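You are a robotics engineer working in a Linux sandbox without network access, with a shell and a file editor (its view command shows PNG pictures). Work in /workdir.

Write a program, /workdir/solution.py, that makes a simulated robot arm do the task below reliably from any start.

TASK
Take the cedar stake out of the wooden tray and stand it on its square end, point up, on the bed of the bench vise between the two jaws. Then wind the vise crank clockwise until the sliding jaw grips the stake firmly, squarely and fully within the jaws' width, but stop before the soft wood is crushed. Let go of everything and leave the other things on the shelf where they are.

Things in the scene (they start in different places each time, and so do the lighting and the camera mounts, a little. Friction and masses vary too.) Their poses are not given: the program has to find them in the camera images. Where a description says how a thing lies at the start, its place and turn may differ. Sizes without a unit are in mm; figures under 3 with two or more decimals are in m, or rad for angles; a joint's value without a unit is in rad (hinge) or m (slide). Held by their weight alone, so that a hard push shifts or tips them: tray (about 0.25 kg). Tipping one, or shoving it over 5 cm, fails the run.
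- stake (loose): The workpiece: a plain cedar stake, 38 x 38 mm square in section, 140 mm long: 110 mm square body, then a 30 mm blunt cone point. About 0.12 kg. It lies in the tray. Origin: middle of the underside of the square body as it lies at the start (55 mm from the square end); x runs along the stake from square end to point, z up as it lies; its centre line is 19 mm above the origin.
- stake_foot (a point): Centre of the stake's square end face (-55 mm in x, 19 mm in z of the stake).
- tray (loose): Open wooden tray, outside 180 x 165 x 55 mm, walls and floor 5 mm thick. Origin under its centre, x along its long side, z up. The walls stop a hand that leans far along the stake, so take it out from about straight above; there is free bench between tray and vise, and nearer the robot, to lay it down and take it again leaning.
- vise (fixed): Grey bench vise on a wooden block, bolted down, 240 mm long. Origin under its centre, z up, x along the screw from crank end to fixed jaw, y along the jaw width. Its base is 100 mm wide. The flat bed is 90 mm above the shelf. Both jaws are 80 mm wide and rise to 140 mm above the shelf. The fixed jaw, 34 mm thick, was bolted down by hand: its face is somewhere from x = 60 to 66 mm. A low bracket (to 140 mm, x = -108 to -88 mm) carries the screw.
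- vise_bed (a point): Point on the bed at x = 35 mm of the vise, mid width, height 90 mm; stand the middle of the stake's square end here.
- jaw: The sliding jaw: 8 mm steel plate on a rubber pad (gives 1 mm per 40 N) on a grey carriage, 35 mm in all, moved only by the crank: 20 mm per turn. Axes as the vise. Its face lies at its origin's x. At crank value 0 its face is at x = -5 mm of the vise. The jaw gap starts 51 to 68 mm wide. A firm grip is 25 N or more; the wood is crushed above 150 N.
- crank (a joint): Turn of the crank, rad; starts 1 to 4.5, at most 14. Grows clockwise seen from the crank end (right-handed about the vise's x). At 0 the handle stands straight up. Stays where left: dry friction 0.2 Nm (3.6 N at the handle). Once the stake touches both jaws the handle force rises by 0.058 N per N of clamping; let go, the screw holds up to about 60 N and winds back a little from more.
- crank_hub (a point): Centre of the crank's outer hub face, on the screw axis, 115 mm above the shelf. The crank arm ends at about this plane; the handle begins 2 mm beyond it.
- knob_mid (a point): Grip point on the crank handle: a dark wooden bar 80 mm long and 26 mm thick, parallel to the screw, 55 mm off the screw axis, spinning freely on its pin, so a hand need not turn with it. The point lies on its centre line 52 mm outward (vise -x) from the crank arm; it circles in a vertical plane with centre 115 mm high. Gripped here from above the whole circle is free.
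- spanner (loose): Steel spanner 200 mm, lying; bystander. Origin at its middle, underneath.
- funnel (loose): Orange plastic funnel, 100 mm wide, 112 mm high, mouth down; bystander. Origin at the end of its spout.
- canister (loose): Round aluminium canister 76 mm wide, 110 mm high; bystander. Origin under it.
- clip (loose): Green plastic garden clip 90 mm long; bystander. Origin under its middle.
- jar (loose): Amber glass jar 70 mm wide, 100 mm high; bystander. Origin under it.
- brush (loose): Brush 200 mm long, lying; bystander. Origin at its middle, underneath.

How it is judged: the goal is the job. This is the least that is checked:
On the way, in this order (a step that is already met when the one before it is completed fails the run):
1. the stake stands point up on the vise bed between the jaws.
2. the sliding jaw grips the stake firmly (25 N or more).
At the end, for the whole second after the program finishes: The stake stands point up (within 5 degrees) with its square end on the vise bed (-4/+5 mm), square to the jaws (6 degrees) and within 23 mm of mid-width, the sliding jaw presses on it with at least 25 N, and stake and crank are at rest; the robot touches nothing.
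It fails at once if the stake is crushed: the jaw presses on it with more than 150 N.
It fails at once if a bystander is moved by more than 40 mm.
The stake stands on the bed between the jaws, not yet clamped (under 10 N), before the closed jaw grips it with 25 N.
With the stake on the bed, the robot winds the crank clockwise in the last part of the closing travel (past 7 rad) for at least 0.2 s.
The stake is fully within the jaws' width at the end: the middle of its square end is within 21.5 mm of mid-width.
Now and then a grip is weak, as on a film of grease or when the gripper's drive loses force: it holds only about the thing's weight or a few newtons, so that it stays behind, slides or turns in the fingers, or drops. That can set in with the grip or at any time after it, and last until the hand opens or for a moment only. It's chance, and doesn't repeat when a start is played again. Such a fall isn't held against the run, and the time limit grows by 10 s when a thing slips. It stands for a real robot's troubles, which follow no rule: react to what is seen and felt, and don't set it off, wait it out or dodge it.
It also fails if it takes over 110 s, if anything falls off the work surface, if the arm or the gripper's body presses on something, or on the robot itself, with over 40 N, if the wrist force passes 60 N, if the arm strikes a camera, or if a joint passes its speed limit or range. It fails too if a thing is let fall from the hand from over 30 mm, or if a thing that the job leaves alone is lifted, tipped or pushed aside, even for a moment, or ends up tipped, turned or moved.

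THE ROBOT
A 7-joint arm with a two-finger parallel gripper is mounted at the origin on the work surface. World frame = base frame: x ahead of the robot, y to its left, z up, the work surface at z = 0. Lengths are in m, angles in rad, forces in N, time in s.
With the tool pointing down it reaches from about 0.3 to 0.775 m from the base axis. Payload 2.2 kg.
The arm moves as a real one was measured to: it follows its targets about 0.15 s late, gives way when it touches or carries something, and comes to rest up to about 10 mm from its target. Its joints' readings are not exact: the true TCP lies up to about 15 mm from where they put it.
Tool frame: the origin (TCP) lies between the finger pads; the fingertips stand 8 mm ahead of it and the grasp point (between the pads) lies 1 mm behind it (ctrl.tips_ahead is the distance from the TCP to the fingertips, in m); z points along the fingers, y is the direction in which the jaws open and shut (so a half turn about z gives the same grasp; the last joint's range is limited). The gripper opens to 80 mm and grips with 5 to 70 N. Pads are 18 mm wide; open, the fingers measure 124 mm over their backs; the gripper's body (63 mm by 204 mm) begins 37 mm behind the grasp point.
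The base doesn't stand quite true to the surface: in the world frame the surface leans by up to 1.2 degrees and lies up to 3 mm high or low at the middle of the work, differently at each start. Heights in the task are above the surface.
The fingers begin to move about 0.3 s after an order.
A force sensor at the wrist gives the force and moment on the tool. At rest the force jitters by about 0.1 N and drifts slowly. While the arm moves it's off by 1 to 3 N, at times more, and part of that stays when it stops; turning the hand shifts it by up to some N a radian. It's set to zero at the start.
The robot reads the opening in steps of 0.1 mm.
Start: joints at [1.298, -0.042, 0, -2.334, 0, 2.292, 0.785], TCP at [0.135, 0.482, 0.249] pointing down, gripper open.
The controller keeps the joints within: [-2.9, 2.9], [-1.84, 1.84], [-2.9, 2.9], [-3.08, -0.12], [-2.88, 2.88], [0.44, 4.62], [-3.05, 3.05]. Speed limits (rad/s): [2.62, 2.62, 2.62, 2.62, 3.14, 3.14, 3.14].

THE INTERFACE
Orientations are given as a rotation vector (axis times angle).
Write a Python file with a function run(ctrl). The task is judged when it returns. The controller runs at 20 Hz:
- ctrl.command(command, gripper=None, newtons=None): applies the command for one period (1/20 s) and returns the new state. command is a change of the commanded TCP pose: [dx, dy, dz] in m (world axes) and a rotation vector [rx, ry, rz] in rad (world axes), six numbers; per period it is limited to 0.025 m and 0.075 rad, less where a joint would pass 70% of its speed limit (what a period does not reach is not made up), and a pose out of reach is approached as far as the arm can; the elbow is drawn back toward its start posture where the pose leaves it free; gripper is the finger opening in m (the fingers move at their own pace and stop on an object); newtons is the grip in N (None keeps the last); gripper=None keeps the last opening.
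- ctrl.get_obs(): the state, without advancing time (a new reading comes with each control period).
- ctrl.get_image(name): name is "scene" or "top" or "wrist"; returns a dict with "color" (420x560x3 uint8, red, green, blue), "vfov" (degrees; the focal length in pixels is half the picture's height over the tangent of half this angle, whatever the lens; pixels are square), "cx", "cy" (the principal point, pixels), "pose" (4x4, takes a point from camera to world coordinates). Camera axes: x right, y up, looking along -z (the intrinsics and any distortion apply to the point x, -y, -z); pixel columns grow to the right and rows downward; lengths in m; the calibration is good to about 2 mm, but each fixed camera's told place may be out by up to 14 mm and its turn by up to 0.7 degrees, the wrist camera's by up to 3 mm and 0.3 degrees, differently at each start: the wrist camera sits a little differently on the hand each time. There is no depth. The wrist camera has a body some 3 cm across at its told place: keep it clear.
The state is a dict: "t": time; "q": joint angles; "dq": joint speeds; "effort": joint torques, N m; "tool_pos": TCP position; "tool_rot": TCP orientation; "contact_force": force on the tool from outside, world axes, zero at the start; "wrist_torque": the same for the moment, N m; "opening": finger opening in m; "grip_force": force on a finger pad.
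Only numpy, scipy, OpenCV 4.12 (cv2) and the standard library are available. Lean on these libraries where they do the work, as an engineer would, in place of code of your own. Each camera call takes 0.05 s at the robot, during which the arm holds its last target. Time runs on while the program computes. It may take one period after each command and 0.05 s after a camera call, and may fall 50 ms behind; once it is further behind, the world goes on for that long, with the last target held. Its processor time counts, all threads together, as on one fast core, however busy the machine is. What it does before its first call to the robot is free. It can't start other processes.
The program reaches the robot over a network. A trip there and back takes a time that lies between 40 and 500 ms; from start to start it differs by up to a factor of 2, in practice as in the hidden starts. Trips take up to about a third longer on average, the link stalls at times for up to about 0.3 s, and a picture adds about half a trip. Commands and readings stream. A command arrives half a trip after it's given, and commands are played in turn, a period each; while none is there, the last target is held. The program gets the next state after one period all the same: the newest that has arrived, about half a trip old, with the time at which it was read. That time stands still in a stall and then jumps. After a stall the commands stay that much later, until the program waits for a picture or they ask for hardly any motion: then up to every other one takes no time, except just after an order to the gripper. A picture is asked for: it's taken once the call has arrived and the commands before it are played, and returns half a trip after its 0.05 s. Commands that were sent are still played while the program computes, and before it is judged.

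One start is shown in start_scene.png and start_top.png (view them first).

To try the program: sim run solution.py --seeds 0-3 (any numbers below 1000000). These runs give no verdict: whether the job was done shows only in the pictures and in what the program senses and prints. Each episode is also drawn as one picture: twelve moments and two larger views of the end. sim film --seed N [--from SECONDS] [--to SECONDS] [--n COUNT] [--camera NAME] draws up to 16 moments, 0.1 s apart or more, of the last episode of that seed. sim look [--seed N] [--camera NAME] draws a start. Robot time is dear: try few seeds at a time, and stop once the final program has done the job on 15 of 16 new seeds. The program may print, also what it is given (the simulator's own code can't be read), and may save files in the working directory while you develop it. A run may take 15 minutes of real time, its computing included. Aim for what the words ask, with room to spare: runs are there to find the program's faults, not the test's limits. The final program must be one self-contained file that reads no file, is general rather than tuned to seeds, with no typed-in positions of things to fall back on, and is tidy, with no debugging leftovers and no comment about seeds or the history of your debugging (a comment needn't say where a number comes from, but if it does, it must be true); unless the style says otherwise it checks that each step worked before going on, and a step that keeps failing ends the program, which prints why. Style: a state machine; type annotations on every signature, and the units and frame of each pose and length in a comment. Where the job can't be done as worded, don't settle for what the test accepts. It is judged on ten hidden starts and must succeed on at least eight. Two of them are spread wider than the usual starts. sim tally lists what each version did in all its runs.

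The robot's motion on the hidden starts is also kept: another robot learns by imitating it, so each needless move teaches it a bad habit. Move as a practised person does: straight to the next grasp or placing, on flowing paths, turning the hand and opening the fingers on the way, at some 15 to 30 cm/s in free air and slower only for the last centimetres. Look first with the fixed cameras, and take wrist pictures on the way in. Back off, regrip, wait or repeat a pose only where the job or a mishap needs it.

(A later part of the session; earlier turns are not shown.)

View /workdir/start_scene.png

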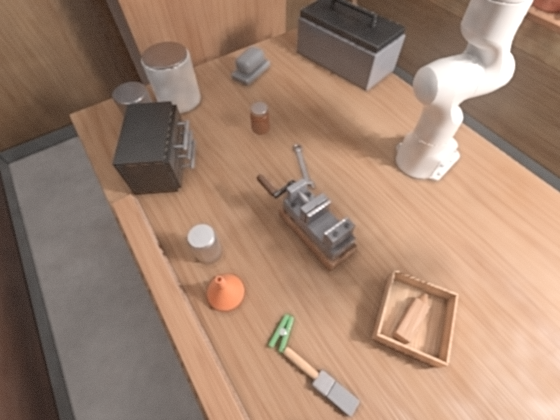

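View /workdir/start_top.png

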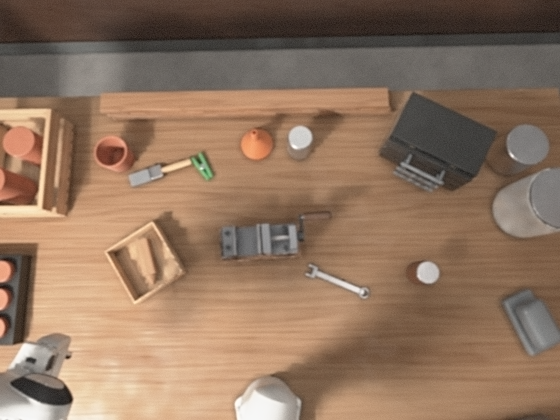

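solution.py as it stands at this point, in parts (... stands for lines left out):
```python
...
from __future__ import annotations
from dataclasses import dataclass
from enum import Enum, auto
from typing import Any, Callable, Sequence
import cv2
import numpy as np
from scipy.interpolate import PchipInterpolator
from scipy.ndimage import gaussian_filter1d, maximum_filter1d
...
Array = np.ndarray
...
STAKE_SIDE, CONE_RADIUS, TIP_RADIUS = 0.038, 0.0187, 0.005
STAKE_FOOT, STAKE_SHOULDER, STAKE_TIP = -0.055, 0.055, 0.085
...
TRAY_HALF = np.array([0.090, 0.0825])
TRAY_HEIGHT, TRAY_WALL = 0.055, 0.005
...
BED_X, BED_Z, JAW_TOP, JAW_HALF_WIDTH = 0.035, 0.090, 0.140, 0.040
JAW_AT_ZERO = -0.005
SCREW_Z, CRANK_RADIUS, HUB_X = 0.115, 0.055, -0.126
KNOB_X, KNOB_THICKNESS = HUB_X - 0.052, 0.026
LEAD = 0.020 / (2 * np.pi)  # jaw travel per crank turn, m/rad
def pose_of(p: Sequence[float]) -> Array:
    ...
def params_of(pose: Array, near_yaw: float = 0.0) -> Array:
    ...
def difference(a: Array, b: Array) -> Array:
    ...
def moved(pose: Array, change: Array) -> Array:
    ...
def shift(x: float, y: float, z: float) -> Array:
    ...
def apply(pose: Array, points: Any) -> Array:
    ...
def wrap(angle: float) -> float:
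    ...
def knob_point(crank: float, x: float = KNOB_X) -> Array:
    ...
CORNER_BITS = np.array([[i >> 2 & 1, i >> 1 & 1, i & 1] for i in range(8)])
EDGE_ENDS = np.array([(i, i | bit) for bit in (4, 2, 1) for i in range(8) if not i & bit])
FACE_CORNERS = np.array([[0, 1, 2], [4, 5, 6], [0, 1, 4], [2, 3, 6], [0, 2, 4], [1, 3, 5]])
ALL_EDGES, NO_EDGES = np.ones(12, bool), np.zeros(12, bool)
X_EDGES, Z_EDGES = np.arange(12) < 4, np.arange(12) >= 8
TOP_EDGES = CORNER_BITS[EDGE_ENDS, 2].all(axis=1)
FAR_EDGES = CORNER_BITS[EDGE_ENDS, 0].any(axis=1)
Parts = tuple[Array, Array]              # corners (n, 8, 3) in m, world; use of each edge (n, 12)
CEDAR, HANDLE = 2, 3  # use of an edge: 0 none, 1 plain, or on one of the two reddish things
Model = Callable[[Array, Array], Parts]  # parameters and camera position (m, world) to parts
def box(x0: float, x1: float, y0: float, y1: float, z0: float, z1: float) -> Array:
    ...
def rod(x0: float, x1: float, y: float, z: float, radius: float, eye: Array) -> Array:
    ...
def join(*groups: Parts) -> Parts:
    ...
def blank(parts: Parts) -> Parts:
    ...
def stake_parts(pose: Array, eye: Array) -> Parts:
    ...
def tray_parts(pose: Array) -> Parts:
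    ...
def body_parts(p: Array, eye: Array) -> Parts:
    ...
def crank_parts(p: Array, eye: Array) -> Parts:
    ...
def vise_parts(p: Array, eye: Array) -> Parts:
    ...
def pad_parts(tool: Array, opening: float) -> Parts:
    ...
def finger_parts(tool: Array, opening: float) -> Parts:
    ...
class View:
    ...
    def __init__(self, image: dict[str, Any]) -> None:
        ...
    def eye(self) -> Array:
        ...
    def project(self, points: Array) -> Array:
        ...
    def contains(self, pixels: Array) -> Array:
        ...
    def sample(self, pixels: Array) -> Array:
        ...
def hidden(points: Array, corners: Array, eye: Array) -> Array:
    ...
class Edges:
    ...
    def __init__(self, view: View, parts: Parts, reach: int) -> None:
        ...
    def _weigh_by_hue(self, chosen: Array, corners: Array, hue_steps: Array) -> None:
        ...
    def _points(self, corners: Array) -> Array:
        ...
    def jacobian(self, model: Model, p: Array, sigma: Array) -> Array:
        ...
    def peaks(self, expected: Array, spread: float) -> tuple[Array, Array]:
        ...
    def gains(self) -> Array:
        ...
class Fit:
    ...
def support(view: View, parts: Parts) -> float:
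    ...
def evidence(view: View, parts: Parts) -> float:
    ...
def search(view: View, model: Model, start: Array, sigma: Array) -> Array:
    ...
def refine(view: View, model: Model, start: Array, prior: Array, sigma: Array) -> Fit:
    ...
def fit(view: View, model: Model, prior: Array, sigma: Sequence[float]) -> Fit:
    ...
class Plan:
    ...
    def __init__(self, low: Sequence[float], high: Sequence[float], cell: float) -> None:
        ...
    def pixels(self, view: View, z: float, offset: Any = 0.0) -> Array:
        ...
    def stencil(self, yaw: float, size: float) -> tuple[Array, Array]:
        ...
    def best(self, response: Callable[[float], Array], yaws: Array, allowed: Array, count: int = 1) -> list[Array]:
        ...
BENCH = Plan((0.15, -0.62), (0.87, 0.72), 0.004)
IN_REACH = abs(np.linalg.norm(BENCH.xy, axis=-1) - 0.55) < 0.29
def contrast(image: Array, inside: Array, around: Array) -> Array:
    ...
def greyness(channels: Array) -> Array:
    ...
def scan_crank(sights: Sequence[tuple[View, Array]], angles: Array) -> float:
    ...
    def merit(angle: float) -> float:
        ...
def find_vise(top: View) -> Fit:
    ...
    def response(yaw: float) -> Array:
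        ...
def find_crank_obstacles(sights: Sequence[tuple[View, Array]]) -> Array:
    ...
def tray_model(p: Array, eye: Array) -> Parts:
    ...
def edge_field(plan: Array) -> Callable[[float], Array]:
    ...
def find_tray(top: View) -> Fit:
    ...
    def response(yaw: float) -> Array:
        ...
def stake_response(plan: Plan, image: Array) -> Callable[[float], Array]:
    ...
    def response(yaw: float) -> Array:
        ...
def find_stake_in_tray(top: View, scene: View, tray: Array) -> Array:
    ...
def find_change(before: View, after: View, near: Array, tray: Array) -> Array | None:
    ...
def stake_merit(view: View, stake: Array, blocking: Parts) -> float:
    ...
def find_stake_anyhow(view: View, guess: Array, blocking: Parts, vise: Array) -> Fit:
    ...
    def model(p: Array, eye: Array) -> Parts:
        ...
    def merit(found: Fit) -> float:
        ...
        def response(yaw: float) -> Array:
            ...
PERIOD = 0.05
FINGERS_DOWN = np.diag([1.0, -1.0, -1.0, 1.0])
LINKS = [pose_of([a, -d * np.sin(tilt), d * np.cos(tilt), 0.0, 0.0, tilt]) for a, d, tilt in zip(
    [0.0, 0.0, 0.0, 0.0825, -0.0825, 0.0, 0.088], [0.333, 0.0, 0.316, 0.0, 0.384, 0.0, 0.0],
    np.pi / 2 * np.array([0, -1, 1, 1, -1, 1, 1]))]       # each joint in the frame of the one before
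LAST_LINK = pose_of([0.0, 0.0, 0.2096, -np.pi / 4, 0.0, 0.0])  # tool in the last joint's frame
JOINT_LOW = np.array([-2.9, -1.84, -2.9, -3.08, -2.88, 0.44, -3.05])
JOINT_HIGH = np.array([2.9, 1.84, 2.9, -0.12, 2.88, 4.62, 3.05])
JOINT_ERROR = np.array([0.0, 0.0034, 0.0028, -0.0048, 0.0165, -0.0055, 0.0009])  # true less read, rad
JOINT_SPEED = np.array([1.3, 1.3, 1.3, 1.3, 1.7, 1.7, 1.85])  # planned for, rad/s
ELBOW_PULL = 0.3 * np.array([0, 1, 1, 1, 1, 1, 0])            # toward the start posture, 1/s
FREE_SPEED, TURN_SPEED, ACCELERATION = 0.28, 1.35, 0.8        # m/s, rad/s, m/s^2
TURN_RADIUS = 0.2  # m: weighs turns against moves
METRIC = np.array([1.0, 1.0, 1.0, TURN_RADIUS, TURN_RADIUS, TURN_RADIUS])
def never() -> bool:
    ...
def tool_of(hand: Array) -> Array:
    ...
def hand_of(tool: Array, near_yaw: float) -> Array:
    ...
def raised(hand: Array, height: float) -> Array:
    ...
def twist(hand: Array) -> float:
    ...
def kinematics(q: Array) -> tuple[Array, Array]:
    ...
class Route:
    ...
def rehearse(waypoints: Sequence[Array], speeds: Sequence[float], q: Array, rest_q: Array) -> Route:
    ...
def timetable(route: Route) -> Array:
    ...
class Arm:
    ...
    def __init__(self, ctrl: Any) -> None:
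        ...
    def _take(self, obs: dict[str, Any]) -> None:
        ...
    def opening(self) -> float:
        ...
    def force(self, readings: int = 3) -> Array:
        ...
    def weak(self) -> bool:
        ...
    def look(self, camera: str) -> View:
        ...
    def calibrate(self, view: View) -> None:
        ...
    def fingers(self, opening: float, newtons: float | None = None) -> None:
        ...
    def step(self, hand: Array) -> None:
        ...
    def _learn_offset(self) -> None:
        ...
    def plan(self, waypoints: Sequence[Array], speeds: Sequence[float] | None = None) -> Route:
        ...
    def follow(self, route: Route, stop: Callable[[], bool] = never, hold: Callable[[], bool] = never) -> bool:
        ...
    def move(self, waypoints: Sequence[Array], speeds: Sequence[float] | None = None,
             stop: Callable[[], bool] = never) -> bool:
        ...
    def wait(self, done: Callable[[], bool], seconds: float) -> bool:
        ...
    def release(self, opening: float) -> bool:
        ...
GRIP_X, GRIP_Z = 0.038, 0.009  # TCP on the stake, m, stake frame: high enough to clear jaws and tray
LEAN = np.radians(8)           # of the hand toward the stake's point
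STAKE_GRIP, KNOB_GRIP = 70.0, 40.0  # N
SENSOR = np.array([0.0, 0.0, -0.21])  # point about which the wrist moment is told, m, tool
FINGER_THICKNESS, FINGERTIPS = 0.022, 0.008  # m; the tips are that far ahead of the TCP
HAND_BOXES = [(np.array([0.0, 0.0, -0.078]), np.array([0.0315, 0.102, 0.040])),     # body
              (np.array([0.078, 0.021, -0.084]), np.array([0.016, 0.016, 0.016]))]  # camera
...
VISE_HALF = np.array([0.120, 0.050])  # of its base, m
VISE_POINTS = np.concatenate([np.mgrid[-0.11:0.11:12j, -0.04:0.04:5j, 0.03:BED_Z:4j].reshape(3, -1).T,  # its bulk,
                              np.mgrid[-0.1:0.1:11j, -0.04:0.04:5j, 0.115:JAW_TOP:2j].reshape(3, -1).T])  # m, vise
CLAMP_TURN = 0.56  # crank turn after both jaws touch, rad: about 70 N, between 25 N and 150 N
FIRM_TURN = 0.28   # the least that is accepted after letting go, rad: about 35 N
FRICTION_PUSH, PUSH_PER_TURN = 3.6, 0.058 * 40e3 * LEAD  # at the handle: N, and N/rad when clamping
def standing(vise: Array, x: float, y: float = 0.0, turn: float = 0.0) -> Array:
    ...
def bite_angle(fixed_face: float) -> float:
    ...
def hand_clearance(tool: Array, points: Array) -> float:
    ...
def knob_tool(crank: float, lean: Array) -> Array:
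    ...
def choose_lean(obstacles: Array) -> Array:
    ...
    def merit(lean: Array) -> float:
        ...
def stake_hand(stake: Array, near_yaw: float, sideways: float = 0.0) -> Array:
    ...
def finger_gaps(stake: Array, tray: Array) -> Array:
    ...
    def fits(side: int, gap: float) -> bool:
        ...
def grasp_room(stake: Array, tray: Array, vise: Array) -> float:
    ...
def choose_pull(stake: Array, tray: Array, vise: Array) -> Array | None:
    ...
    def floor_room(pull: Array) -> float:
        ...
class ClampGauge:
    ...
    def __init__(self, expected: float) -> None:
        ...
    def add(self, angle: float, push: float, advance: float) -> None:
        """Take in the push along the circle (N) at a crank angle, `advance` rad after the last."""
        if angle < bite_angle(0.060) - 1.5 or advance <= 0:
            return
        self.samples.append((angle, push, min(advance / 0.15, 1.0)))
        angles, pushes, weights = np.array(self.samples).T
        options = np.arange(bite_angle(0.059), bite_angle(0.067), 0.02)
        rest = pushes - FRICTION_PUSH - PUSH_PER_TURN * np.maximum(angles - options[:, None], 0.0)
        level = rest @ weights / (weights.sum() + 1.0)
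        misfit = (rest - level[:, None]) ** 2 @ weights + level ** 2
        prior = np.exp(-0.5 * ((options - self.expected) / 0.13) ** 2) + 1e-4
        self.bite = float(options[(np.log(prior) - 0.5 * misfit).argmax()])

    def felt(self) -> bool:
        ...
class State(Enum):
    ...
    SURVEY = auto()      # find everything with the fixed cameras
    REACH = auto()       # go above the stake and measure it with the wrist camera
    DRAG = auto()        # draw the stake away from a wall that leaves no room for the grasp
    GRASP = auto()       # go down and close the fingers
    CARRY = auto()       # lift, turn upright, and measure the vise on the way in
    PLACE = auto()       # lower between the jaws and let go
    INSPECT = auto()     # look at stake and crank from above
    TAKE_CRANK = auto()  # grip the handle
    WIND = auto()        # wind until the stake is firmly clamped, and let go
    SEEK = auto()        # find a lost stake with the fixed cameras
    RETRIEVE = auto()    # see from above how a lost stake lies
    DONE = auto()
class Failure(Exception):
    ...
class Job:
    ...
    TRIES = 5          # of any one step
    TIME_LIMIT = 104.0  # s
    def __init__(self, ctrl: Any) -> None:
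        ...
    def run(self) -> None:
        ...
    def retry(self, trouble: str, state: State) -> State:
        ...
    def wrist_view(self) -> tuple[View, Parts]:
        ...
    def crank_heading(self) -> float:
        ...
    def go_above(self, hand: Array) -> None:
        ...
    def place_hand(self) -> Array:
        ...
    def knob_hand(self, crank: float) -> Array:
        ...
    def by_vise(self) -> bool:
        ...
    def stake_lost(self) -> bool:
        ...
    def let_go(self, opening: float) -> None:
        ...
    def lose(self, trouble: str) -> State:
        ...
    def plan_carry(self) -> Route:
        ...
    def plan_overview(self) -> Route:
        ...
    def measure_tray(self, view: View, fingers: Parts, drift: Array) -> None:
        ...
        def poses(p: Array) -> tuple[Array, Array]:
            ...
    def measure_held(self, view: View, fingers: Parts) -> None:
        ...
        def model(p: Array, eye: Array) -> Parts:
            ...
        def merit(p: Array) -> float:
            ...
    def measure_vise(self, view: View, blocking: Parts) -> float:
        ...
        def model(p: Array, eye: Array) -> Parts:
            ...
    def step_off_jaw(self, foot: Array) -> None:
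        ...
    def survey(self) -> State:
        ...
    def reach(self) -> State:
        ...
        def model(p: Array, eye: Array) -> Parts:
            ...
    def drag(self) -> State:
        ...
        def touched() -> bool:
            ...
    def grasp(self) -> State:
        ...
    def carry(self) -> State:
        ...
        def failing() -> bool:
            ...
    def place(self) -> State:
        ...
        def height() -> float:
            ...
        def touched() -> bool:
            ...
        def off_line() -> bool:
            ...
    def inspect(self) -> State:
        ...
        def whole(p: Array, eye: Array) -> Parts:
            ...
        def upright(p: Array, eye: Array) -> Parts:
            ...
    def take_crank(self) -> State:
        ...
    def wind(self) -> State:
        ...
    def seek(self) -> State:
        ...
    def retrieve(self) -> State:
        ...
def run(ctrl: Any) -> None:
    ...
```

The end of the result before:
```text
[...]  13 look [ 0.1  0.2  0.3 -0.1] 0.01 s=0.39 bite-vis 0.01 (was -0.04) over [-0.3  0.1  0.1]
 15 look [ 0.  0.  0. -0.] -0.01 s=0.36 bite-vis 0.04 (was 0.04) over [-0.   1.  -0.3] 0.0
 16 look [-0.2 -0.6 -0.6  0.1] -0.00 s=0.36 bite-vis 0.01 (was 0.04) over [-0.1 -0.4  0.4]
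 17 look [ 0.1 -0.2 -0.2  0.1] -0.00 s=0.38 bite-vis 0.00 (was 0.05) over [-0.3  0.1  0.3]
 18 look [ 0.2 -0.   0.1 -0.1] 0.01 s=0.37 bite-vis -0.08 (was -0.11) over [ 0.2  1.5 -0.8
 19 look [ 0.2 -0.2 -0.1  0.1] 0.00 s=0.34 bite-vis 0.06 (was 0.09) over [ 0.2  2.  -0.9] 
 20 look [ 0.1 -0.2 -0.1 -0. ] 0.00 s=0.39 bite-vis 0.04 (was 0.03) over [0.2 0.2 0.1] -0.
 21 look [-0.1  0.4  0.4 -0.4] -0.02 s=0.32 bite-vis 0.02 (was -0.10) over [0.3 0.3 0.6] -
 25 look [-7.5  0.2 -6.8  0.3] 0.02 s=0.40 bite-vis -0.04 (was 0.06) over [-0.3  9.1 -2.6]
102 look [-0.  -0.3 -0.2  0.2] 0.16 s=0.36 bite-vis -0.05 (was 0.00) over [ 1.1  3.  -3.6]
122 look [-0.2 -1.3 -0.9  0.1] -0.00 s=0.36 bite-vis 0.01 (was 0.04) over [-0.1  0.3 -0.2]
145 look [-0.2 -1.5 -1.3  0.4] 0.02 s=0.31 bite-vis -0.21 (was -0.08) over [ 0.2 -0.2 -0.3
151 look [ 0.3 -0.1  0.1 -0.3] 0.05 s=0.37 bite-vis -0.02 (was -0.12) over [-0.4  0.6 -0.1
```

```bash
cd /workdir && sed -i 's|(options - self.expected) / 0.13|(options - self.expected) / 0.17|' src/e_job.py && cat src/[a-e]_*.py | grep -v '^ *dbg0\?(' > solution.py && wc -l solution.py && awk 'length>115{print FILENAME": "FNR": "length}' solution.py; python3 -m pyflakes solution.py 2>&1 | head; grep -v '^ *dbg0\?(' src/e_job.py | sed -n 1,330p
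```

```bash
cd /workdir && grep -v '^ *dbg0\?(' src/e_job.py | sed -n '331,$p'
```

```text
1509 solution.py
solution.py: 968: 120
solution.py: 978: 116
solution.py: 1152: 118
solution.py: 1153: 117
solution.py: 1155: 117
solution.py: 1176: 116
solution.py: 1442: 133
solution.py: 1456: 117
solution.py: 1492: 122

# ---------------------------------------------------------------------------------------------
# Choices of grasp and path
# ---------------------------------------------------------------------------------------------

GRIP_X, GRIP_Z = 0.038, 0.009  # TCP on the stake, m, stake frame: high enough to clear jaws and tray
LEAN = np.radians(8)           # of the hand toward the stake's point
STAKE_GRIP, KNOB_GRIP = 70.0, 40.0  # N
SENSOR = np.array([0.0, 0.0, -0.21])  # point about which the wrist moment is told, m, tool
FINGER_THICKNESS, FINGERTIPS = 0.022, 0.008  # m; the tips are that far ahead of the TCP
HAND_BOXES = [(np.array([0.0, 0.0, -0.078]), np.array([0.0315, 0.102, 0.040])),     # body
              (np.array([0.078, 0.021, -0.084]), np.array([0.016, 0.016, 0.016]))]  # camera
# ^ centre and half sizes, m, tool
VISE_HALF = np.array([0.120, 0.050])  # of its base, m
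VISE_POINTS = np.concatenate([np.mgrid[-0.11:0.11:12j, -0.04:0.04:5j, 0.03:BED_Z:4j].reshape(3, -1).T,  # its bulk,
                              np.mgrid[-0.1:0.1:11j, -0.04:0.04:5j, 0.115:JAW_TOP:2j].reshape(3, -1).T])  # m, vise
CLAMP_TURN = 0.56  # crank turn after both jaws touch, rad: about 70 N, between 25 N and 150 N
FIRM_TURN = 0.28   # the least that is accepted after letting go, rad: about 35 N
FRICTION_PUSH, PUSH_PER_TURN = 3.6, 0.058 * 40e3 * LEAD  # at the handle: N, and N/rad when clamping


def standing(vise: Array, x: float, y: float = 0.0, turn: float = 0.0) -> Array:
    """Pose of the stake upright on the bed at x, y (m, vise), turned about its own axis."""
    return pose_of(vise) @ pose_of([x, y, BED_Z - STAKE_FOOT, np.pi + turn, -np.pi / 2, 0.0])


def bite_angle(fixed_face: float) -> float:
    """Crank angle at which both jaws touch the stake, for a fixed jaw face at this x (m, vise)."""
    return (fixed_face - STAKE_SIDE - JAW_AT_ZERO) / LEAD


def hand_clearance(tool: Array, points: Array) -> float:
    """Least distance (m, negative inside) from the hand's body or camera to some points."""
    local = (points - tool[:3, 3]) @ tool[:3, :3]
    gaps = [abs(local - centre) - half for centre, half in HAND_BOXES]
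    return float(min((np.linalg.norm(np.maximum(g, 0.0), axis=1) + np.minimum(g.max(axis=1), 0.0)).min(initial=1.0)
                     for g in gaps))


def knob_tool(crank: float, lean: Array) -> Array:
    """Tool pose in the vise frame that holds the handle, camera outward.

    The handle spins freely, so the hand may lean about it: by lean[0] + lean[1] * sin(crank).
    """
    roll = lean[0] + lean[1] * np.sin(crank)
    return pose_of([*knob_point(crank), np.pi, 0.0, roll]) @ FINGERS_DOWN @ shift(0.0, 0.0, 0.001)


def choose_lean(obstacles: Array) -> Array:
    """The least lean for knob_tool that keeps the hand clear of some points (m, vise) all round."""
    def merit(lean: Array) -> float:
        clear = min(hand_clearance(knob_tool(a, lean), obstacles) for a in np.radians(np.arange(75, 286, 21)))
        return min(clear, 0.012) - 0.015 * (abs(lean[0]) + lean[1])

    upright = np.zeros(2)
    if merit(upright) >= 0.012:
        return upright
    return max((np.radians([mean, swing]) for mean in range(-12, 25, 6) for swing in (0, 8, 16)), key=merit)


def stake_hand(stake: Array, near_yaw: float, sideways: float = 0.0) -> Array:
    """The hand that takes a stake at this pose, moved along the stake's y by `sideways` (m).

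    If the point is raised, the hand follows only part of that tilt and so stays above things.
    """
    lean = LEAN + 0.4 * max(-params_of(stake)[4], 0.0)
    return params_of(stake @ pose_of([GRIP_X, sideways, GRIP_Z, 0.0, lean, 0.0]), near_yaw)


def finger_gaps(stake: Array, tray: Array) -> Array:
    """Gap (m) between each finger and the stake (+y, -y side) that misses the tray's walls; 0 if none."""
    to_tray = np.linalg.inv(tray) @ stake

    def fits(side: int, gap: float) -> bool:
        face = STAKE_SIDE / 2 + gap
        finger = apply(to_tray, box(GRIP_X - 0.008, GRIP_X + 0.015, face, face + FINGER_THICKNESS, 0, 0) * [1, side, 1])
        beyond = (abs(finger[:, :2]) - TRAY_HALF).max(axis=1)
        return beyond.max() < -TRAY_WALL - 0.002 or beyond.min() > 0.002 or finger[:, 2].min() > TRAY_HEIGHT

    return np.array([max((gap for gap in np.linspace(0.003, 0.010, 8) if fits(side, gap)), default=0.0)
                     for side in (1, -1)])


def grasp_room(stake: Array, tray: Array, vise: Array) -> float:
    """The least room (m) for fingers and hand at the grasp of a stake; all three are poses."""
    return min(*finger_gaps(stake, tray), hand_clearance(tool_of(stake_hand(stake, 0.0)), apply(vise, VISE_POINTS)))


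def choose_pull(stake: Array, tray: Array, vise: Array) -> Array | None:
    """The shortest level slide (m, world) that passes tray and vise and gives room for the grasp."""
    outline = apply(stake, [[x, y, 0.0] for x in np.linspace(-0.055, 0.055, 12) for y in (-0.019, 0.019)]
                    + [[STAKE_TIP, 0.0, 0.0]])

    def floor_room(pull: Array) -> float:
        to_vise = (abs((outline + pull - vise[:3, 3]) @ vise[:3, :2]) - VISE_HALF).max(axis=1)
        to_tray = (abs((outline + pull - tray[:3, 3]) @ tray[:3, :2]) - TRAY_HALF).max(axis=1)
        return min(to_vise.min(), abs(to_tray + TRAY_WALL / 2).min() - TRAY_WALL / 2)

    least = min(floor_room(np.zeros(3)), 0.004) - 0.0015
    ways = [np.array([np.cos(a), np.sin(a), 0.0]) for a in np.radians(np.arange(0, 360, 15))]
    for length in (0.03, 0.05, 0.08, 0.11, 0.15):
        pulls = [length * way for way in ways if grasp_room(shift(*length * way) @ stake, tray, vise) > 0.0075
                 and all(floor_room(part * way) > least for part in np.arange(length, 0.0, -0.004))]
        if pulls:  # the bench is freest toward the robot
            return max(pulls, key=lambda pull: floor_room(pull) - 0.2 * pull @ stake[:3, 3])
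    return None


class ClampGauge:
    """Estimates the crank angle at which the jaws bite, from the measured gap and the handle force."""

    def __init__(self, expected: float) -> None:
        self.expected = expected  # from the picture, rad
        self.bite = expected      # best estimate, rad
        self.samples: list[tuple[float, float, float]] = []  # angle (rad), push (N), weight

    def add(self, angle: float, push: float, advance: float) -> None:
        """Take in the push along the circle (N) at a crank angle, `advance` rad after the last."""
        if angle < bite_angle(0.060) - 1.5 or advance <= 0:
            return
        self.samples.append((angle, push, min(advance / 0.15, 1.0)))
        angles, pushes, weights = np.array(self.samples).T
        options = np.arange(bite_angle(0.059), bite_angle(0.067), 0.02)
        rest = pushes - FRICTION_PUSH - PUSH_PER_TURN * np.maximum(angles - options[:, None], 0.0)
        level = rest @ weights / (weights.sum() + 1.0)
        misfit = (rest - level[:, None]) ** 2 @ weights + level ** 2
        prior = np.exp(-0.5 * ((options - self.expected) / 0.17) ** 2) + 1e-4
        self.bite = float(options[(np.log(prior) - 0.5 * misfit).argmax()])

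    def felt(self) -> bool:
        """Whether the push has risen since the bite by a fair part of what clamping needs."""
        angles, pushes, _ = np.array(self.samples or [(0.0, 0.0, 0.0)]).T
        start = max(self.bite, angles.min() + 0.1)
        rise = pushes[angles > angles.max() - 0.1].mean() - np.median(pushes[angles < start])
        return bool(rise > 0.3 * PUSH_PER_TURN * (angles.max() - start) - 0.5)


# ---------------------------------------------------------------------------------------------
# The job
# ---------------------------------------------------------------------------------------------

class State(Enum):
    """The steps of the job; each has a method of the same name in Job."""
    SURVEY = auto()      # find everything with the fixed cameras
    REACH = auto()       # go above the stake and measure it with the wrist camera
    DRAG = auto()        # draw the stake away from a wall that leaves no room for the grasp
    GRASP = auto()       # go down and close the fingers
    CARRY = auto()       # lift, turn upright, and measure the vise on the way in
    PLACE = auto()       # lower between the jaws and let go
    INSPECT = auto()     # look at stake and crank from above
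    TAKE_CRANK = auto()  # grip the handle
    WIND = auto()        # wind until the stake is firmly clamped, and let go
    SEEK = auto()        # find a lost stake with the fixed cameras
    RETRIEVE = auto()    # see from above how a lost stake lies
    DONE = auto()


class Failure(Exception):
    """The job cannot go on."""


class Job:
    """The state machine. Every step checks its result and names the step that follows."""

    TRIES = 5          # of any one step
    TIME_LIMIT = 104.0  # s

    def __init__(self, ctrl: Any) -> None:
        self.arm = Arm(ctrl)
        self.trouble = ""                     # the last thing that went wrong
        self.home = self.arm.hand             # out of the fixed cameras' way
        self.sights: list[tuple[View, Array]] = []  # top, scene and overview, each with its vise
        self.vise = np.zeros(8)               # parameters as for body_parts, world
        self.tray = np.eye(4)                 # pose
        self.stake = np.eye(4)                # pose while it is not held
        self.close_up = False                 # whether the wrist camera has seen the tray yet
        self.astray = False                   # whether it has slipped, and may lie anyhow
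        self.lost_at = np.zeros(3)            # TCP when it was lost, m, world
        self.held = np.zeros(6)               # the stake in the frame of pose_of(hand), a pose (6)
        self.lift: Route | None = None        # planned while the fingers close
        self.spot = BED_X                     # where the stake goes, x in m, vise
        self.lean = np.zeros(2)               # for knob_tool
        self.firm: float | None = None        # crank angle of a firm clamp, once that was felt, rad

    def run(self) -> None:
        """Step through the states until the job is done or a step keeps failing."""
        state, visits = State.SURVEY, dict.fromkeys(State, 0)
        while state is not State.DONE:
            visits[state] += 1
            if visits[state] > self.TRIES + 2 * (state is State.INSPECT):
                raise Failure(f"{state.name} keeps failing: {self.trouble}")
            if self.arm.obs["t"] > self.TIME_LIMIT:
                raise Failure(f"out of time at {state.name}: {self.trouble}")
            state = getattr(self, state.name.lower())()

    def retry(self, trouble: str, state: State) -> State:
        """Note what went wrong and go on with the given state."""
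        self.trouble = trouble
        print(f"{self.arm.obs['t']:.1f} s: {trouble}")
        return state

    # -- helpers --------------------------------------------------------------------------------

    def wrist_view(self) -> tuple[View, Parts]:
        """A wrist picture and the fingers that block it."""
        view = self.arm.look("wrist")
        return view, finger_parts(self.arm.sighted, self.arm.opening)

    def crank_heading(self) -> float:
        """Yaw of a hand whose camera side faces along the vise toward the crank, rad, world."""
        bearing = np.arctan2(self.vise[1], self.vise[0]) + np.pi / 4
        return bearing + wrap(self.vise[3] - np.pi - bearing)

    def go_above(self, hand: Array) -> None:
        """Move to a hand, turning whichever way leaves less work in all, the turn to the vise included."""
        routes = []
        for turns in (-1, 0, 1):
            goal = hand + [0.0, 0.0, 0.0, 2 * np.pi * turns, 0.0, 0.0]
            if abs(twist(goal)) < np.pi + 0.6:
                route = self.arm.plan([goal])
                routes.append((route.effort + 0.6 * abs(goal[3] - self.crank_heading()) / TURN_SPEED, route))
        self.arm.follow(min(routes, key=lambda r: r[0])[1])

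    def place_hand(self) -> Array:
        """The hand that stands the held stake on its spot."""
        pose = standing(self.vise, self.spot) @ np.linalg.inv(pose_of(self.held))
        return params_of(pose, self.crank_heading())

    def knob_hand(self, crank: float) -> Array:
        """The hand that holds the handle at this crank angle."""
        return hand_of(pose_of(self.vise) @ knob_tool(crank, self.lean), self.crank_heading())

    def by_vise(self) -> bool:
        """Whether a lost stake lies so near the vise that the hand must keep high above it."""
        place = apply(np.linalg.inv(pose_of(self.vise)), self.stake[:3, 3])
        return self.astray and bool((abs(place[:2]) < [0.24, 0.18]).all())

    def stake_lost(self) -> bool:
        """Whether the fingers have closed past the stake's width."""
        return self.arm.opening < STAKE_SIDE - 0.004

    def let_go(self, opening: float) -> None:
        """Open the fingers to this width (m), and make sure that they do."""
        if not self.arm.release(opening):
            raise Failure("the fingers do not open")

    def lose(self, trouble: str) -> State:
        """Note where the stake was lost; over the tray it is first looked for where it lay."""
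        self.astray, self.lost_at = True, self.arm.tool[:3, 3]
        nearby = np.linalg.norm(self.lost_at[:2] - self.stake[:2, 3]) < 0.10
        self.arm.fingers(STAKE_SIDE + 0.020)
        return self.retry(trouble, State.RETRIEVE if nearby else State.SEEK)

    def plan_carry(self) -> Route:
        """The route up and over to the vise that is easiest on the joints, the last above all."""
        arm, place, vise = self.arm, self.place_hand(), pose_of(self.vise)
        clear = raised(arm.hand, 0.12 + 0.08 * self.by_vise())
        clear[4] -= 0.15
        best: tuple[float, Route] | None = None
        for back, out, pitch, yaw, radius, share in ((0.09, 0.05, 60, 10, 0.50, 0.6), (0.09, 0.05, 60, 10, 0.62, 0.8),
                                                     (0.08, 0.08, 60, 0, 0.64, 0.85), (0.10, 0.04, 52, 5, 0.56, 0.7),
                                                     (0.10, 0.06, 62, 20, 0.60, 0.5)):
            look = np.r_[apply(vise, [BED_X + back, -out, 0.262]), place[3] + np.radians(yaw), -np.radians(pitch), 0]
            middle = clear + (look - clear) * [0.5, 0.5, 0.75, share, 0.4, 0.5]
            middle[:2] *= max(1.0, radius / np.hypot(*middle[:2]))
            route = arm.plan([raised(arm.hand, 0.05), clear, middle, look])
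            rest = rehearse([look, raised(place, 0.065), place], [0.25, 0.1], route.end_q, arm.rest_q)
            if best is None or route.effort + rest.effort < best[0]:
                best = route.effort + rest.effort, route
        return best[1]

    def plan_overview(self) -> Route:
        """The route up and over the vise; near the base it swings outward, to keep the elbow up."""
        arm, routes = self.arm, []
        for roll in np.radians([0, 15, 22, 30, 36]):
            over = np.r_[apply(pose_of(self.vise), [-0.095, -0.17 * roll, 0.32 - 0.05 * roll]),
                         self.crank_heading(), 0.0, -roll]
            routes.append(arm.plan([raised(arm.hand, 0.07), over]))
            if abs(routes[-1].end_q[2]) < 1.1:
                break
        return min(routes, key=lambda route: route.effort + 2 * abs(route.end_q[2]))

    def measure_tray(self, view: View, fingers: Parts, drift: Array) -> None:
        """Fit the tray, off by about `drift` (m, world), and the stake on its floor: that tells height and tilt."""
        def poses(p: Array) -> tuple[Array, Array]:
            return pose_of(p), pose_of(p) @ pose_of([p[6], p[7], TRAY_WALL + STAKE_SIDE / 2, p[8], 0.0, 0.0])

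        tray = fit(view, lambda p, eye: join(tray_model(p, eye), fingers),
                   params_of(self.tray) + np.r_[drift, 0.0, 0.0, 0.0], [0.005, 0.005, 0.004, 0.03, 0.01, 0.01])
        inside = params_of(np.linalg.inv(pose_of(tray.p)) @ self.stake)[[0, 1, 3]]
        both = fit(view, lambda p, eye: join(tray_parts(poses(p)[0]), stake_parts(poses(p)[1], eye), fingers),
                   np.r_[tray.p, inside], [0.001, 0.001, 0.001, 0.005, 0.005, 0.005, 0.002, 0.002, 0.02])
        self.tray, self.stake = poses(both.p)

    def measure_held(self, view: View, fingers: Parts) -> None:
        """Update where the stake sits in the hand; it may have turned or slid in a weak grip."""
        def model(p: Array, eye: Array) -> Parts:
            return join(stake_parts(self.arm.sighted @ FINGERS_DOWN @ pose_of(p), eye), fingers)

        def merit(p: Array) -> float:
            return evidence(view, model(p, view.eye))

        firm = fit(view, model, self.held, [0.003, 0.0008, 0.004, 0.002, 0.008, 0.002]).p
        sagged = max((fit(view, model, params_of(pose_of([0.0, 0.0, 0.0, 0.0, -sag, 0.0]) @ pose_of(self.held)),
                          [0.004, 0.0008, 0.003, 0.002, 0.05, 0.002]).p
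                      for sag in np.radians([3, 10, 18, 27, 37, 47])), key=merit)
        self.held = sagged if merit(sagged) > 1.3 * max(merit(firm), 1.0) + 1.5 else firm

    def measure_vise(self, view: View, blocking: Parts) -> float:
        """Measure the vise and its gap from the way in; returns the support for the result."""
        def model(p: Array, eye: Array) -> Parts:
            return join(vise_parts(p, eye), blocking)

        rough = fit_vise(view, self.vise, blocking, 0.012, trust_jaw=False).p
        sigma = [0.004, 0.004, 0.004, 0.01, 0.01, 0.01, 0.05, 0.0008]
        found = max((fit(view, model, np.r_[rough[:7], face], sigma) for face in (0.0605, 0.062, 0.0635, 0.065)),
                    key=lambda f: evidence(view, model(f.p, view.eye)))
        found = refine(view, model, found.p, found.p, np.r_[sigma[:7], 0.002])
        if found.score > 0.2:
            self.vise = found.p
        return found.score

    def step_off_jaw(self, foot: Array) -> None:
        """Lift the stake off a jaw and aim away from it; the moment about the foot (m, tool) tells which."""
        arm, vise = self.arm, pose_of(self.vise)
        before = np.median(arm.loads[-9:-3], axis=0)
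        arm.free = False
        arm.wait(never, arm.lag)
        load = np.mean(arm.loads[-3:], axis=0) - before
        moment = load[3:] - np.cross(arm.tool[:3, :3] @ (foot - SENSOR), load[:3])
```

```text
        self.vise[:3] += 0.006 * np.sign(moment @ vise[:3, 1]) * vise[:3, 0]
        arm.move([np.r_[arm.tool[:3, 3] + [0.0, 0.0, 0.015], arm.hand[3:]]])
        arm.wait(never, arm.lag)
        arm.free = True

    # -- states ---------------------------------------------------------------------------------

    def survey(self) -> State:
        """Find vise, crank, tray and stake with the fixed cameras."""
        self.arm.look("wrist")  # while the arm stands still, to learn how the camera sits
        top, scene = self.arm.look("top"), self.arm.look("scene")
        vise, tray = find_vise(top), find_tray(top)
        if min(vise.score, tray.score) < 0.12:
            return self.retry("cannot see the vise or the tray", State.SURVEY)
        aside = fit(scene, body_parts, vise.p, [0.012, 0.012, 0.004, 0.015, 0.0, 0.0, 0.0, 0.0])
        self.sights = [(top, vise.p), (scene, aside.p)]
        self.vise = np.r_[vise.p[:6], scan_crank(self.sights, np.arange(0.6, 5.0, 0.12)), 0.063]
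        self.tray = pose_of(tray.p)
        self.stake = pose_of(find_stake_in_tray(top, scene, tray.p))
        return State.REACH

    def reach(self) -> State:
        """Go above the stake and measure it with the wrist camera."""
        self.arm.fingers(STAKE_SIDE + 0.020)
        self.go_above(raised(stake_hand(self.stake, self.arm.hand[3]), 0.11 + 0.07 * self.by_vise()))
        view, fingers = self.wrist_view()
        first, self.close_up = not self.close_up, True
        if first:
            self.arm.calibrate(view)
        before = params_of(self.stake)
        sigma = [0.006, 0.006, 0.005, 0.04, 0.04, 0.04] if self.astray else [0.013, 0.013, 0.008, 0.07, 0.0, 0.0]

        def model(p: Array, eye: Array) -> Parts:
            return join(stake_parts(pose_of(p), eye), fingers)

        stake = fit(view, model, before, sigma)
        turned = fit(view, model, params_of(self.stake @ pose_of([0.02, 0.0, 0.0, np.pi, 0.0, 0.0])), sigma)
        merits = [stake_merit(view, pose_of(found.p), fingers) for found in (stake, turned)]
        if stake.score < (0.12 if self.astray else 0.19) or (first and merits[1] > 1.2 * merits[0]):
            return self.lose("the stake does not lie as it was seen")
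        self.stake = pose_of(stake.p)
        if not self.astray:
            self.measure_tray(view, fingers, (stake.p[:3] - before[:3]) * first)
        return State.GRASP if grasp_room(self.stake, self.tray, pose_of(self.vise)) > 0.002 else State.DRAG

    def drag(self) -> State:
        """Press the closed fingertips lightly on the stake and draw it to where there is room."""
        arm, vise = self.arm, pose_of(self.vise)
        pull = choose_pull(self.stake, self.tray, vise)
        top = apply(self.stake, [0.012, 0.0, STAKE_SIDE / 2 + FINGERTIPS])
        hands = [np.r_[top, arm.hand[3] + turn, pitch, 0.0] for pitch in (0.0, 0.35)
                 for turn in np.radians([0, -45, 45, -90, 90, -135, 135, -180, 180])]
        hands = [hand for hand in hands if abs(twist(hand)) < 2.8
                 and hand_clearance(tool_of(hand), apply(vise, VISE_POINTS)) > 0.008]
        if pull is None or not hands:
            raise Failure("the stake lies where the hand cannot get at it")
        hand, pull = hands[0], np.r_[pull, 0.0, 0.0, 0.0]
        arm.fingers(0.0, 20.0)
        calm = arm.force(8)

        def touched() -> bool:
            arm.free = arm.tool[2, 3] > hand[2] + 0.012
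            return (arm.force(2) - calm)[2] > (8.0 if arm.free else 2.5)

        over = [0.12] * self.by_vise()
        if arm.move([raised(hand, h) for h in (*over, 0.03, 0.012, -0.008)],
                    [FREE_SPEED] * len(over) + [0.2, 0.08, 0.035], touched):
            arm.wait(touched, arm.lag + 0.2)
        pressed = np.r_[hand[:2], arm.tool[2, 3] - 0.005, hand[3:]]
        if abs(arm.tool[2, 3] - hand[2]) < 0.012:
            arm.move([pressed + pull / 10, pressed + pull], [0.07, 0.07])
        arm.move([raised(arm.hand, max(over, default=0.03))])
        arm.free = True
        self.stake[:3, 3] += 0.85 * pull[:3]
        self.trouble = "there is still no room to grasp the stake"
        return State.RETRIEVE if self.astray else State.REACH

    def grasp(self) -> State:
        """Go down beside the stake and close the fingers on it."""
        arm = self.arm
        gaps = finger_gaps(self.stake, self.tray)
        hand = stake_hand(self.stake, arm.hand[3], (gaps[0] - gaps[1]) / 2)
        arm.fingers(STAKE_SIDE + gaps.sum())
        calm = arm.force(8)
        above = arm.hand[2] > hand[2] + 0.05
        if above and not arm.move([raised(hand, 0.045), hand], [0.2, 0.09], lambda: (arm.force() - calm)[2] > 9.0):
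            arm.move([raised(hand, 0.06)])
            return self.lose("the hand met something on the way down")
        arm.fingers(0.0, STAKE_GRIP)
        arm.step(hand)
        self.held = params_of(np.linalg.inv(pose_of(hand)) @ self.stake)
        self.lift = self.plan_carry()
        if not arm.wait(lambda: arm.opening < STAKE_SIDE + 0.004, 2.0):
            self.let_go(STAKE_SIDE + gaps.sum())
            return self.lose("the fingers did not close on the stake")
        self.held = params_of(np.linalg.inv(arm.tool @ FINGERS_DOWN) @ self.stake) * [1, 0, 1, 0, 1, 0]
        return State.CARRY

    def carry(self) -> State:
        """Bring the stake, nearly upright, to just short of the vise and measure both."""
        arm, start = self.arm, self.arm.hand

        def failing() -> bool:
            return self.stake_lost() or (arm.weak() and np.linalg.norm(arm.hand[:3] - start[:3]) < 0.1)

        if not arm.follow(self.lift, failing):
            barely_lifted = arm.hand[2] - start[2] < 0.035
            if self.stake_lost() or not arm.move([start], [0.1], self.stake_lost):
                return self.lose("the stake slipped out of the fingers")
            arm.wait(never, arm.lag)
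            self.let_go(STAKE_SIDE + finger_gaps(self.stake, self.tray).sum())
            if barely_lifted:
                return self.retry("the grip on the stake is weak", State.GRASP)
            return self.lose("the grip on the stake went weak")
        view, fingers = self.wrist_view()
        if self.stake_lost():
            return self.lose("the stake slipped out of the fingers")
        self.measure_held(view, fingers)
        stake = stake_parts(arm.sighted @ FINGERS_DOWN @ pose_of(self.held), view.eye)
        if self.measure_vise(view, blank(join(stake, fingers))) <= 0.2:
            self.lift = arm.plan([raised(arm.hand, 0.015)])
            return self.retry("cannot make out the vise from the wrist", State.CARRY)
        sliding, fixed = JAW_AT_ZERO + LEAD * self.vise[6], self.vise[7]
        margin = STAKE_SIDE / 2 + min(0.009, (fixed - sliding - STAKE_SIDE) / 2)
        self.spot = min(max(BED_X, sliding + margin), fixed - margin)
        return State.PLACE

    def place(self) -> State:
        """Lower the stake between the jaws until it meets the bed, and let go."""
        arm, hand, along = self.arm, self.place_hand(), pose_of(self.vise)[:3, 0]
        depth = JAW_TOP - BED_Z
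        calm = arm.force(6)
        arm.focus = foot = apply(FINGERS_DOWN @ pose_of(self.held), [STAKE_FOOT, 0.0, 0.0])

        def height() -> float:
            return float(apply(arm.tool, arm.focus)[2] - apply(tool_of(hand), arm.focus)[2])

        def touched() -> bool:
            arm.free = height() > 0.015
            limit = 5.0 if arm.free else 2.5
            return self.stake_lost() or (height() < depth + 0.015 and (arm.force(2) - calm)[2] > limit)

        def off_line() -> bool:
            return depth + 0.003 < arm.hand[2] - hand[2] < depth + 0.008 and abs(arm.miss @ along) > 0.0025

        route = arm.plan([raised(hand, h) for h in (depth + 0.022, depth - 0.003, 0.012, -0.007)],
                         [0.25, 0.05, 0.1, 0.035])
        if arm.follow(route, touched, off_line):
            arm.wait(touched, arm.lag + 0.1)
        reached = height()
        arm.focus = np.zeros(3)
        if self.stake_lost():
            self.let_go(0.07)
            return self.retry("the stake slipped out of the fingers at the vise", State.INSPECT)
        if reached > 0.03:
            self.step_off_jaw(foot)
            return self.retry("the stake met the top of a jaw", State.PLACE)
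        self.let_go(0.07)
        return State.INSPECT

    def inspect(self) -> State:
        """Rise over the vise and see how stake and crank stand."""
        self.arm.follow(self.plan_overview())
        view, fingers = self.wrist_view()
        clamped = JAW_AT_ZERO + LEAD * self.vise[6] + STAKE_SIDE / 2
        self.spot = min(max(self.spot, clamped), self.vise[7] - STAKE_SIDE / 2)
        assumed = blank(stake_parts(standing(self.vise, self.spot), view.eye))
        found = fit_vise(view, self.vise, join(assumed, fingers), 0.007, trust_jaw=True)
        if found.score < 0.15:
            return self.retry("cannot make out the vise from above", State.INSPECT)
        self.vise = found.p
        self.sights[2:] = [(view, found.p)]
        blocking = join(blank(vise_parts(self.vise, view.eye)), fingers)

        def upright(p: Array, eye: Array) -> Parts:
            return join(stake_parts(standing(self.vise, *p), eye), blocking)

        stake = fit(view, upright, np.array([self.spot, 0.0, 0.0]), [0.004, 0.009, 0.03])
        face = apply(standing(self.vise, *stake.p), box(0.015, 0.035, -0.010, 0.010, -0.019, -0.019))
        wood = 1 - greyness(view.sample(view.project(face)[None])).mean()
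        if stake.score < 0.2 or wood < 0.7 or abs(stake.p[1]) > 0.020:
            return self.lose("the stake does not stand between the jaws")
        return State.DONE if self.firm is not None and self.vise[6] > self.firm else State.TAKE_CRANK

    def take_crank(self) -> State:
        """Come down on the handle and grip it."""
        arm = self.arm
        self.lean = choose_lean(find_crank_obstacles(self.sights))
        hand = self.knob_hand(self.vise[6])
        above = hand_of(tool_of(hand) @ shift(0.0, 0.0, -0.045), hand[3])
        arm.fingers(KNOB_THICKNESS + 0.024)
        calm = arm.force(6)

        def bumped() -> bool:
            return bool(np.linalg.norm(arm.force(2) - calm) > 8.0) and arm.opening > KNOB_THICKNESS + 0.020

        if arm.move([above, hand], [FREE_SPEED, 0.09], bumped):
            arm.fingers(0.0, KNOB_GRIP)
            arm.wait(lambda: bumped() or arm.opening < KNOB_THICKNESS + 0.016, 2.0)
        arm.free = False
        if bumped() or not arm.wait(lambda: arm.opening < KNOB_THICKNESS + 0.003, 1.0):
            self.let_go(KNOB_THICKNESS + 0.030)
            return self.retry("the fingers did not get around the handle", State.INSPECT)
        return State.WIND

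    def wind(self) -> State:
        """Turn the crank clockwise until the gauge says that the clamp is firm, and let go."""
        arm, gauge, vise = self.arm, ClampGauge(bite_angle(self.vise[7])), pose_of(self.vise)
        wanted = angle = self.vise[6]                      # commanded and measured crank angle, rad
        centre = np.array([0.0, SCREW_Z])                  # of the measured circle: y, z in m, vise
        track: list[Array] = []                            # measured TCP: y, z in m, vise
        plan = [(arm.clock, wanted)]                       # time and commanded angle
        give = np.zeros(3)                                 # shift that eases side loads, m, vise
        speed, behind, trouble = 0.0, 0.0, "the crank does not reach its goal"  # rad/s, rad
        deadline = arm.clock + 15.0
        while arm.clock < deadline:
            left = gauge.bite + CLAMP_TURN - (wanted - behind)
            limit = np.interp(wanted - behind, [bite_angle(0.060) - 0.7, bite_angle(0.060) - 0.2], [2.4, 1.3])
            limit = min(limit, np.interp(np.linalg.norm(arm.force(2)), [12.0, 20.0], [2.4, 1.2]))
            speed = min(speed + 0.3, max(limit, speed - 0.3), np.interp(left, [0.0, 0.01, 0.5, 1.1, 2.0], [0.0, 0.4, 0.6, 1.3, 2.4]))
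            if arm.fresh or wanted < bite_angle(0.060):
                wanted += speed * PERIOD
            hand = self.knob_hand(wanted)
            wide = 0.011 * speed ** 2 * (knob_point(wanted, 0.0) - [0.0, 0.0, SCREW_Z])  # the arm cuts corners
            hand[:3] += vise[:3, :3] @ (give + wide)
            arm.step(hand)
            plan.append((arm.clock, wanted))
            if not arm.fresh:
                continue
            track.append(((arm.tool[:3, 3] - vise[:3, 3]) @ vise[:3, :3])[1:])
            spokes = np.array(track) - centre
            radii = np.linalg.norm(spokes, axis=1)
            spokes /= radii[:, None]
            centre = centre + np.linalg.solve(spokes.T @ spokes + 0.5 * np.eye(2), spokes.T @ (radii - CRANK_RADIUS))
            advance = wrap(np.arctan2(-spokes[-1, 0], spokes[-1, 1]) - angle)
            angle += advance
            behind += 0.3 * (np.interp(arm.obs["t"] - arm.lag, *np.array(plan).T) - angle - behind)
            force = arm.force(1) @ vise[:3, :3]  # N, vise
            outward = np.array([0.0, -np.sin(angle), np.cos(angle)])
            give += 4e-5 * (outward * (force @ outward) + [force[0] / 2, 0.0, 0.0])
            if arm.weak() or abs(arm.opening - KNOB_THICKNESS) > 0.0035 or abs(radii[-1] - CRANK_RADIUS) > 0.006:
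                trouble = "the handle slipped in the fingers"
                arm.wait(never, arm.lag)
                break
            if np.linalg.norm(arm.force(2)) > 30.0:
                trouble = "the hand met something while winding"
                break
            gauge.add(angle, force[1] * np.cos(angle) + force[2] * np.sin(angle), advance)
            if angle > gauge.bite + CLAMP_TURN - 0.08:
                trouble = "" if gauge.felt() else "the jaws close on nothing"
                break
        self.vise[6], self.firm = angle, None if trouble else gauge.bite + FIRM_TURN
        self.let_go(0.06)
        return self.retry(trouble, State.INSPECT) if trouble else State.INSPECT

    def seek(self) -> State:
        """Clear the fixed cameras' view and look for the stake: as a change on the bench, or in the tray."""
        arm = self.arm
        arm.move([raised(arm.hand, max(0.30 - arm.hand[2], 0.02)), self.home])
        top = arm.look("top")
        guess = find_change(self.sights[0][0], top, self.lost_at, self.tray)
        if guess is None:
            guess = find_stake_in_tray(top, arm.look("scene"), params_of(self.tray))
        self.stake = pose_of(guess)
        return State.RETRIEVE

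    def retrieve(self) -> State:
        """Look down on the likely place of a lost stake and work out how it lies there."""
        guess = params_of(self.stake)
        yaw = self.arm.hand[3] if np.linalg.norm(self.arm.hand[:2] - guess[:2]) < 0.15 else np.arctan2(guess[1], guess[0])
        hand = np.r_[guess[:2], 0.22 + 0.07 * self.by_vise(), yaw, 0.0, 0.0]
        self.arm.move([raised(self.arm.hand, 0.05)] * int(self.arm.hand[2] < 0.1) + [hand])
        view, fingers = self.wrist_view()
        found = find_stake_anyhow(view, guess, fingers, pose_of(self.vise))
        if found.score < 0.17:
            return self.retry("cannot find the stake", State.SEEK)
        self.stake = pose_of(found.p)
        return State.REACH


def run(ctrl: Any) -> None:
    """Do the job, and say how it ended."""
    try:
        Job(ctrl).run()
        print("Done: the stake stands clamped in the vise.")
    except Failure as failure:
        print(f"Stopped: {failure}")
```

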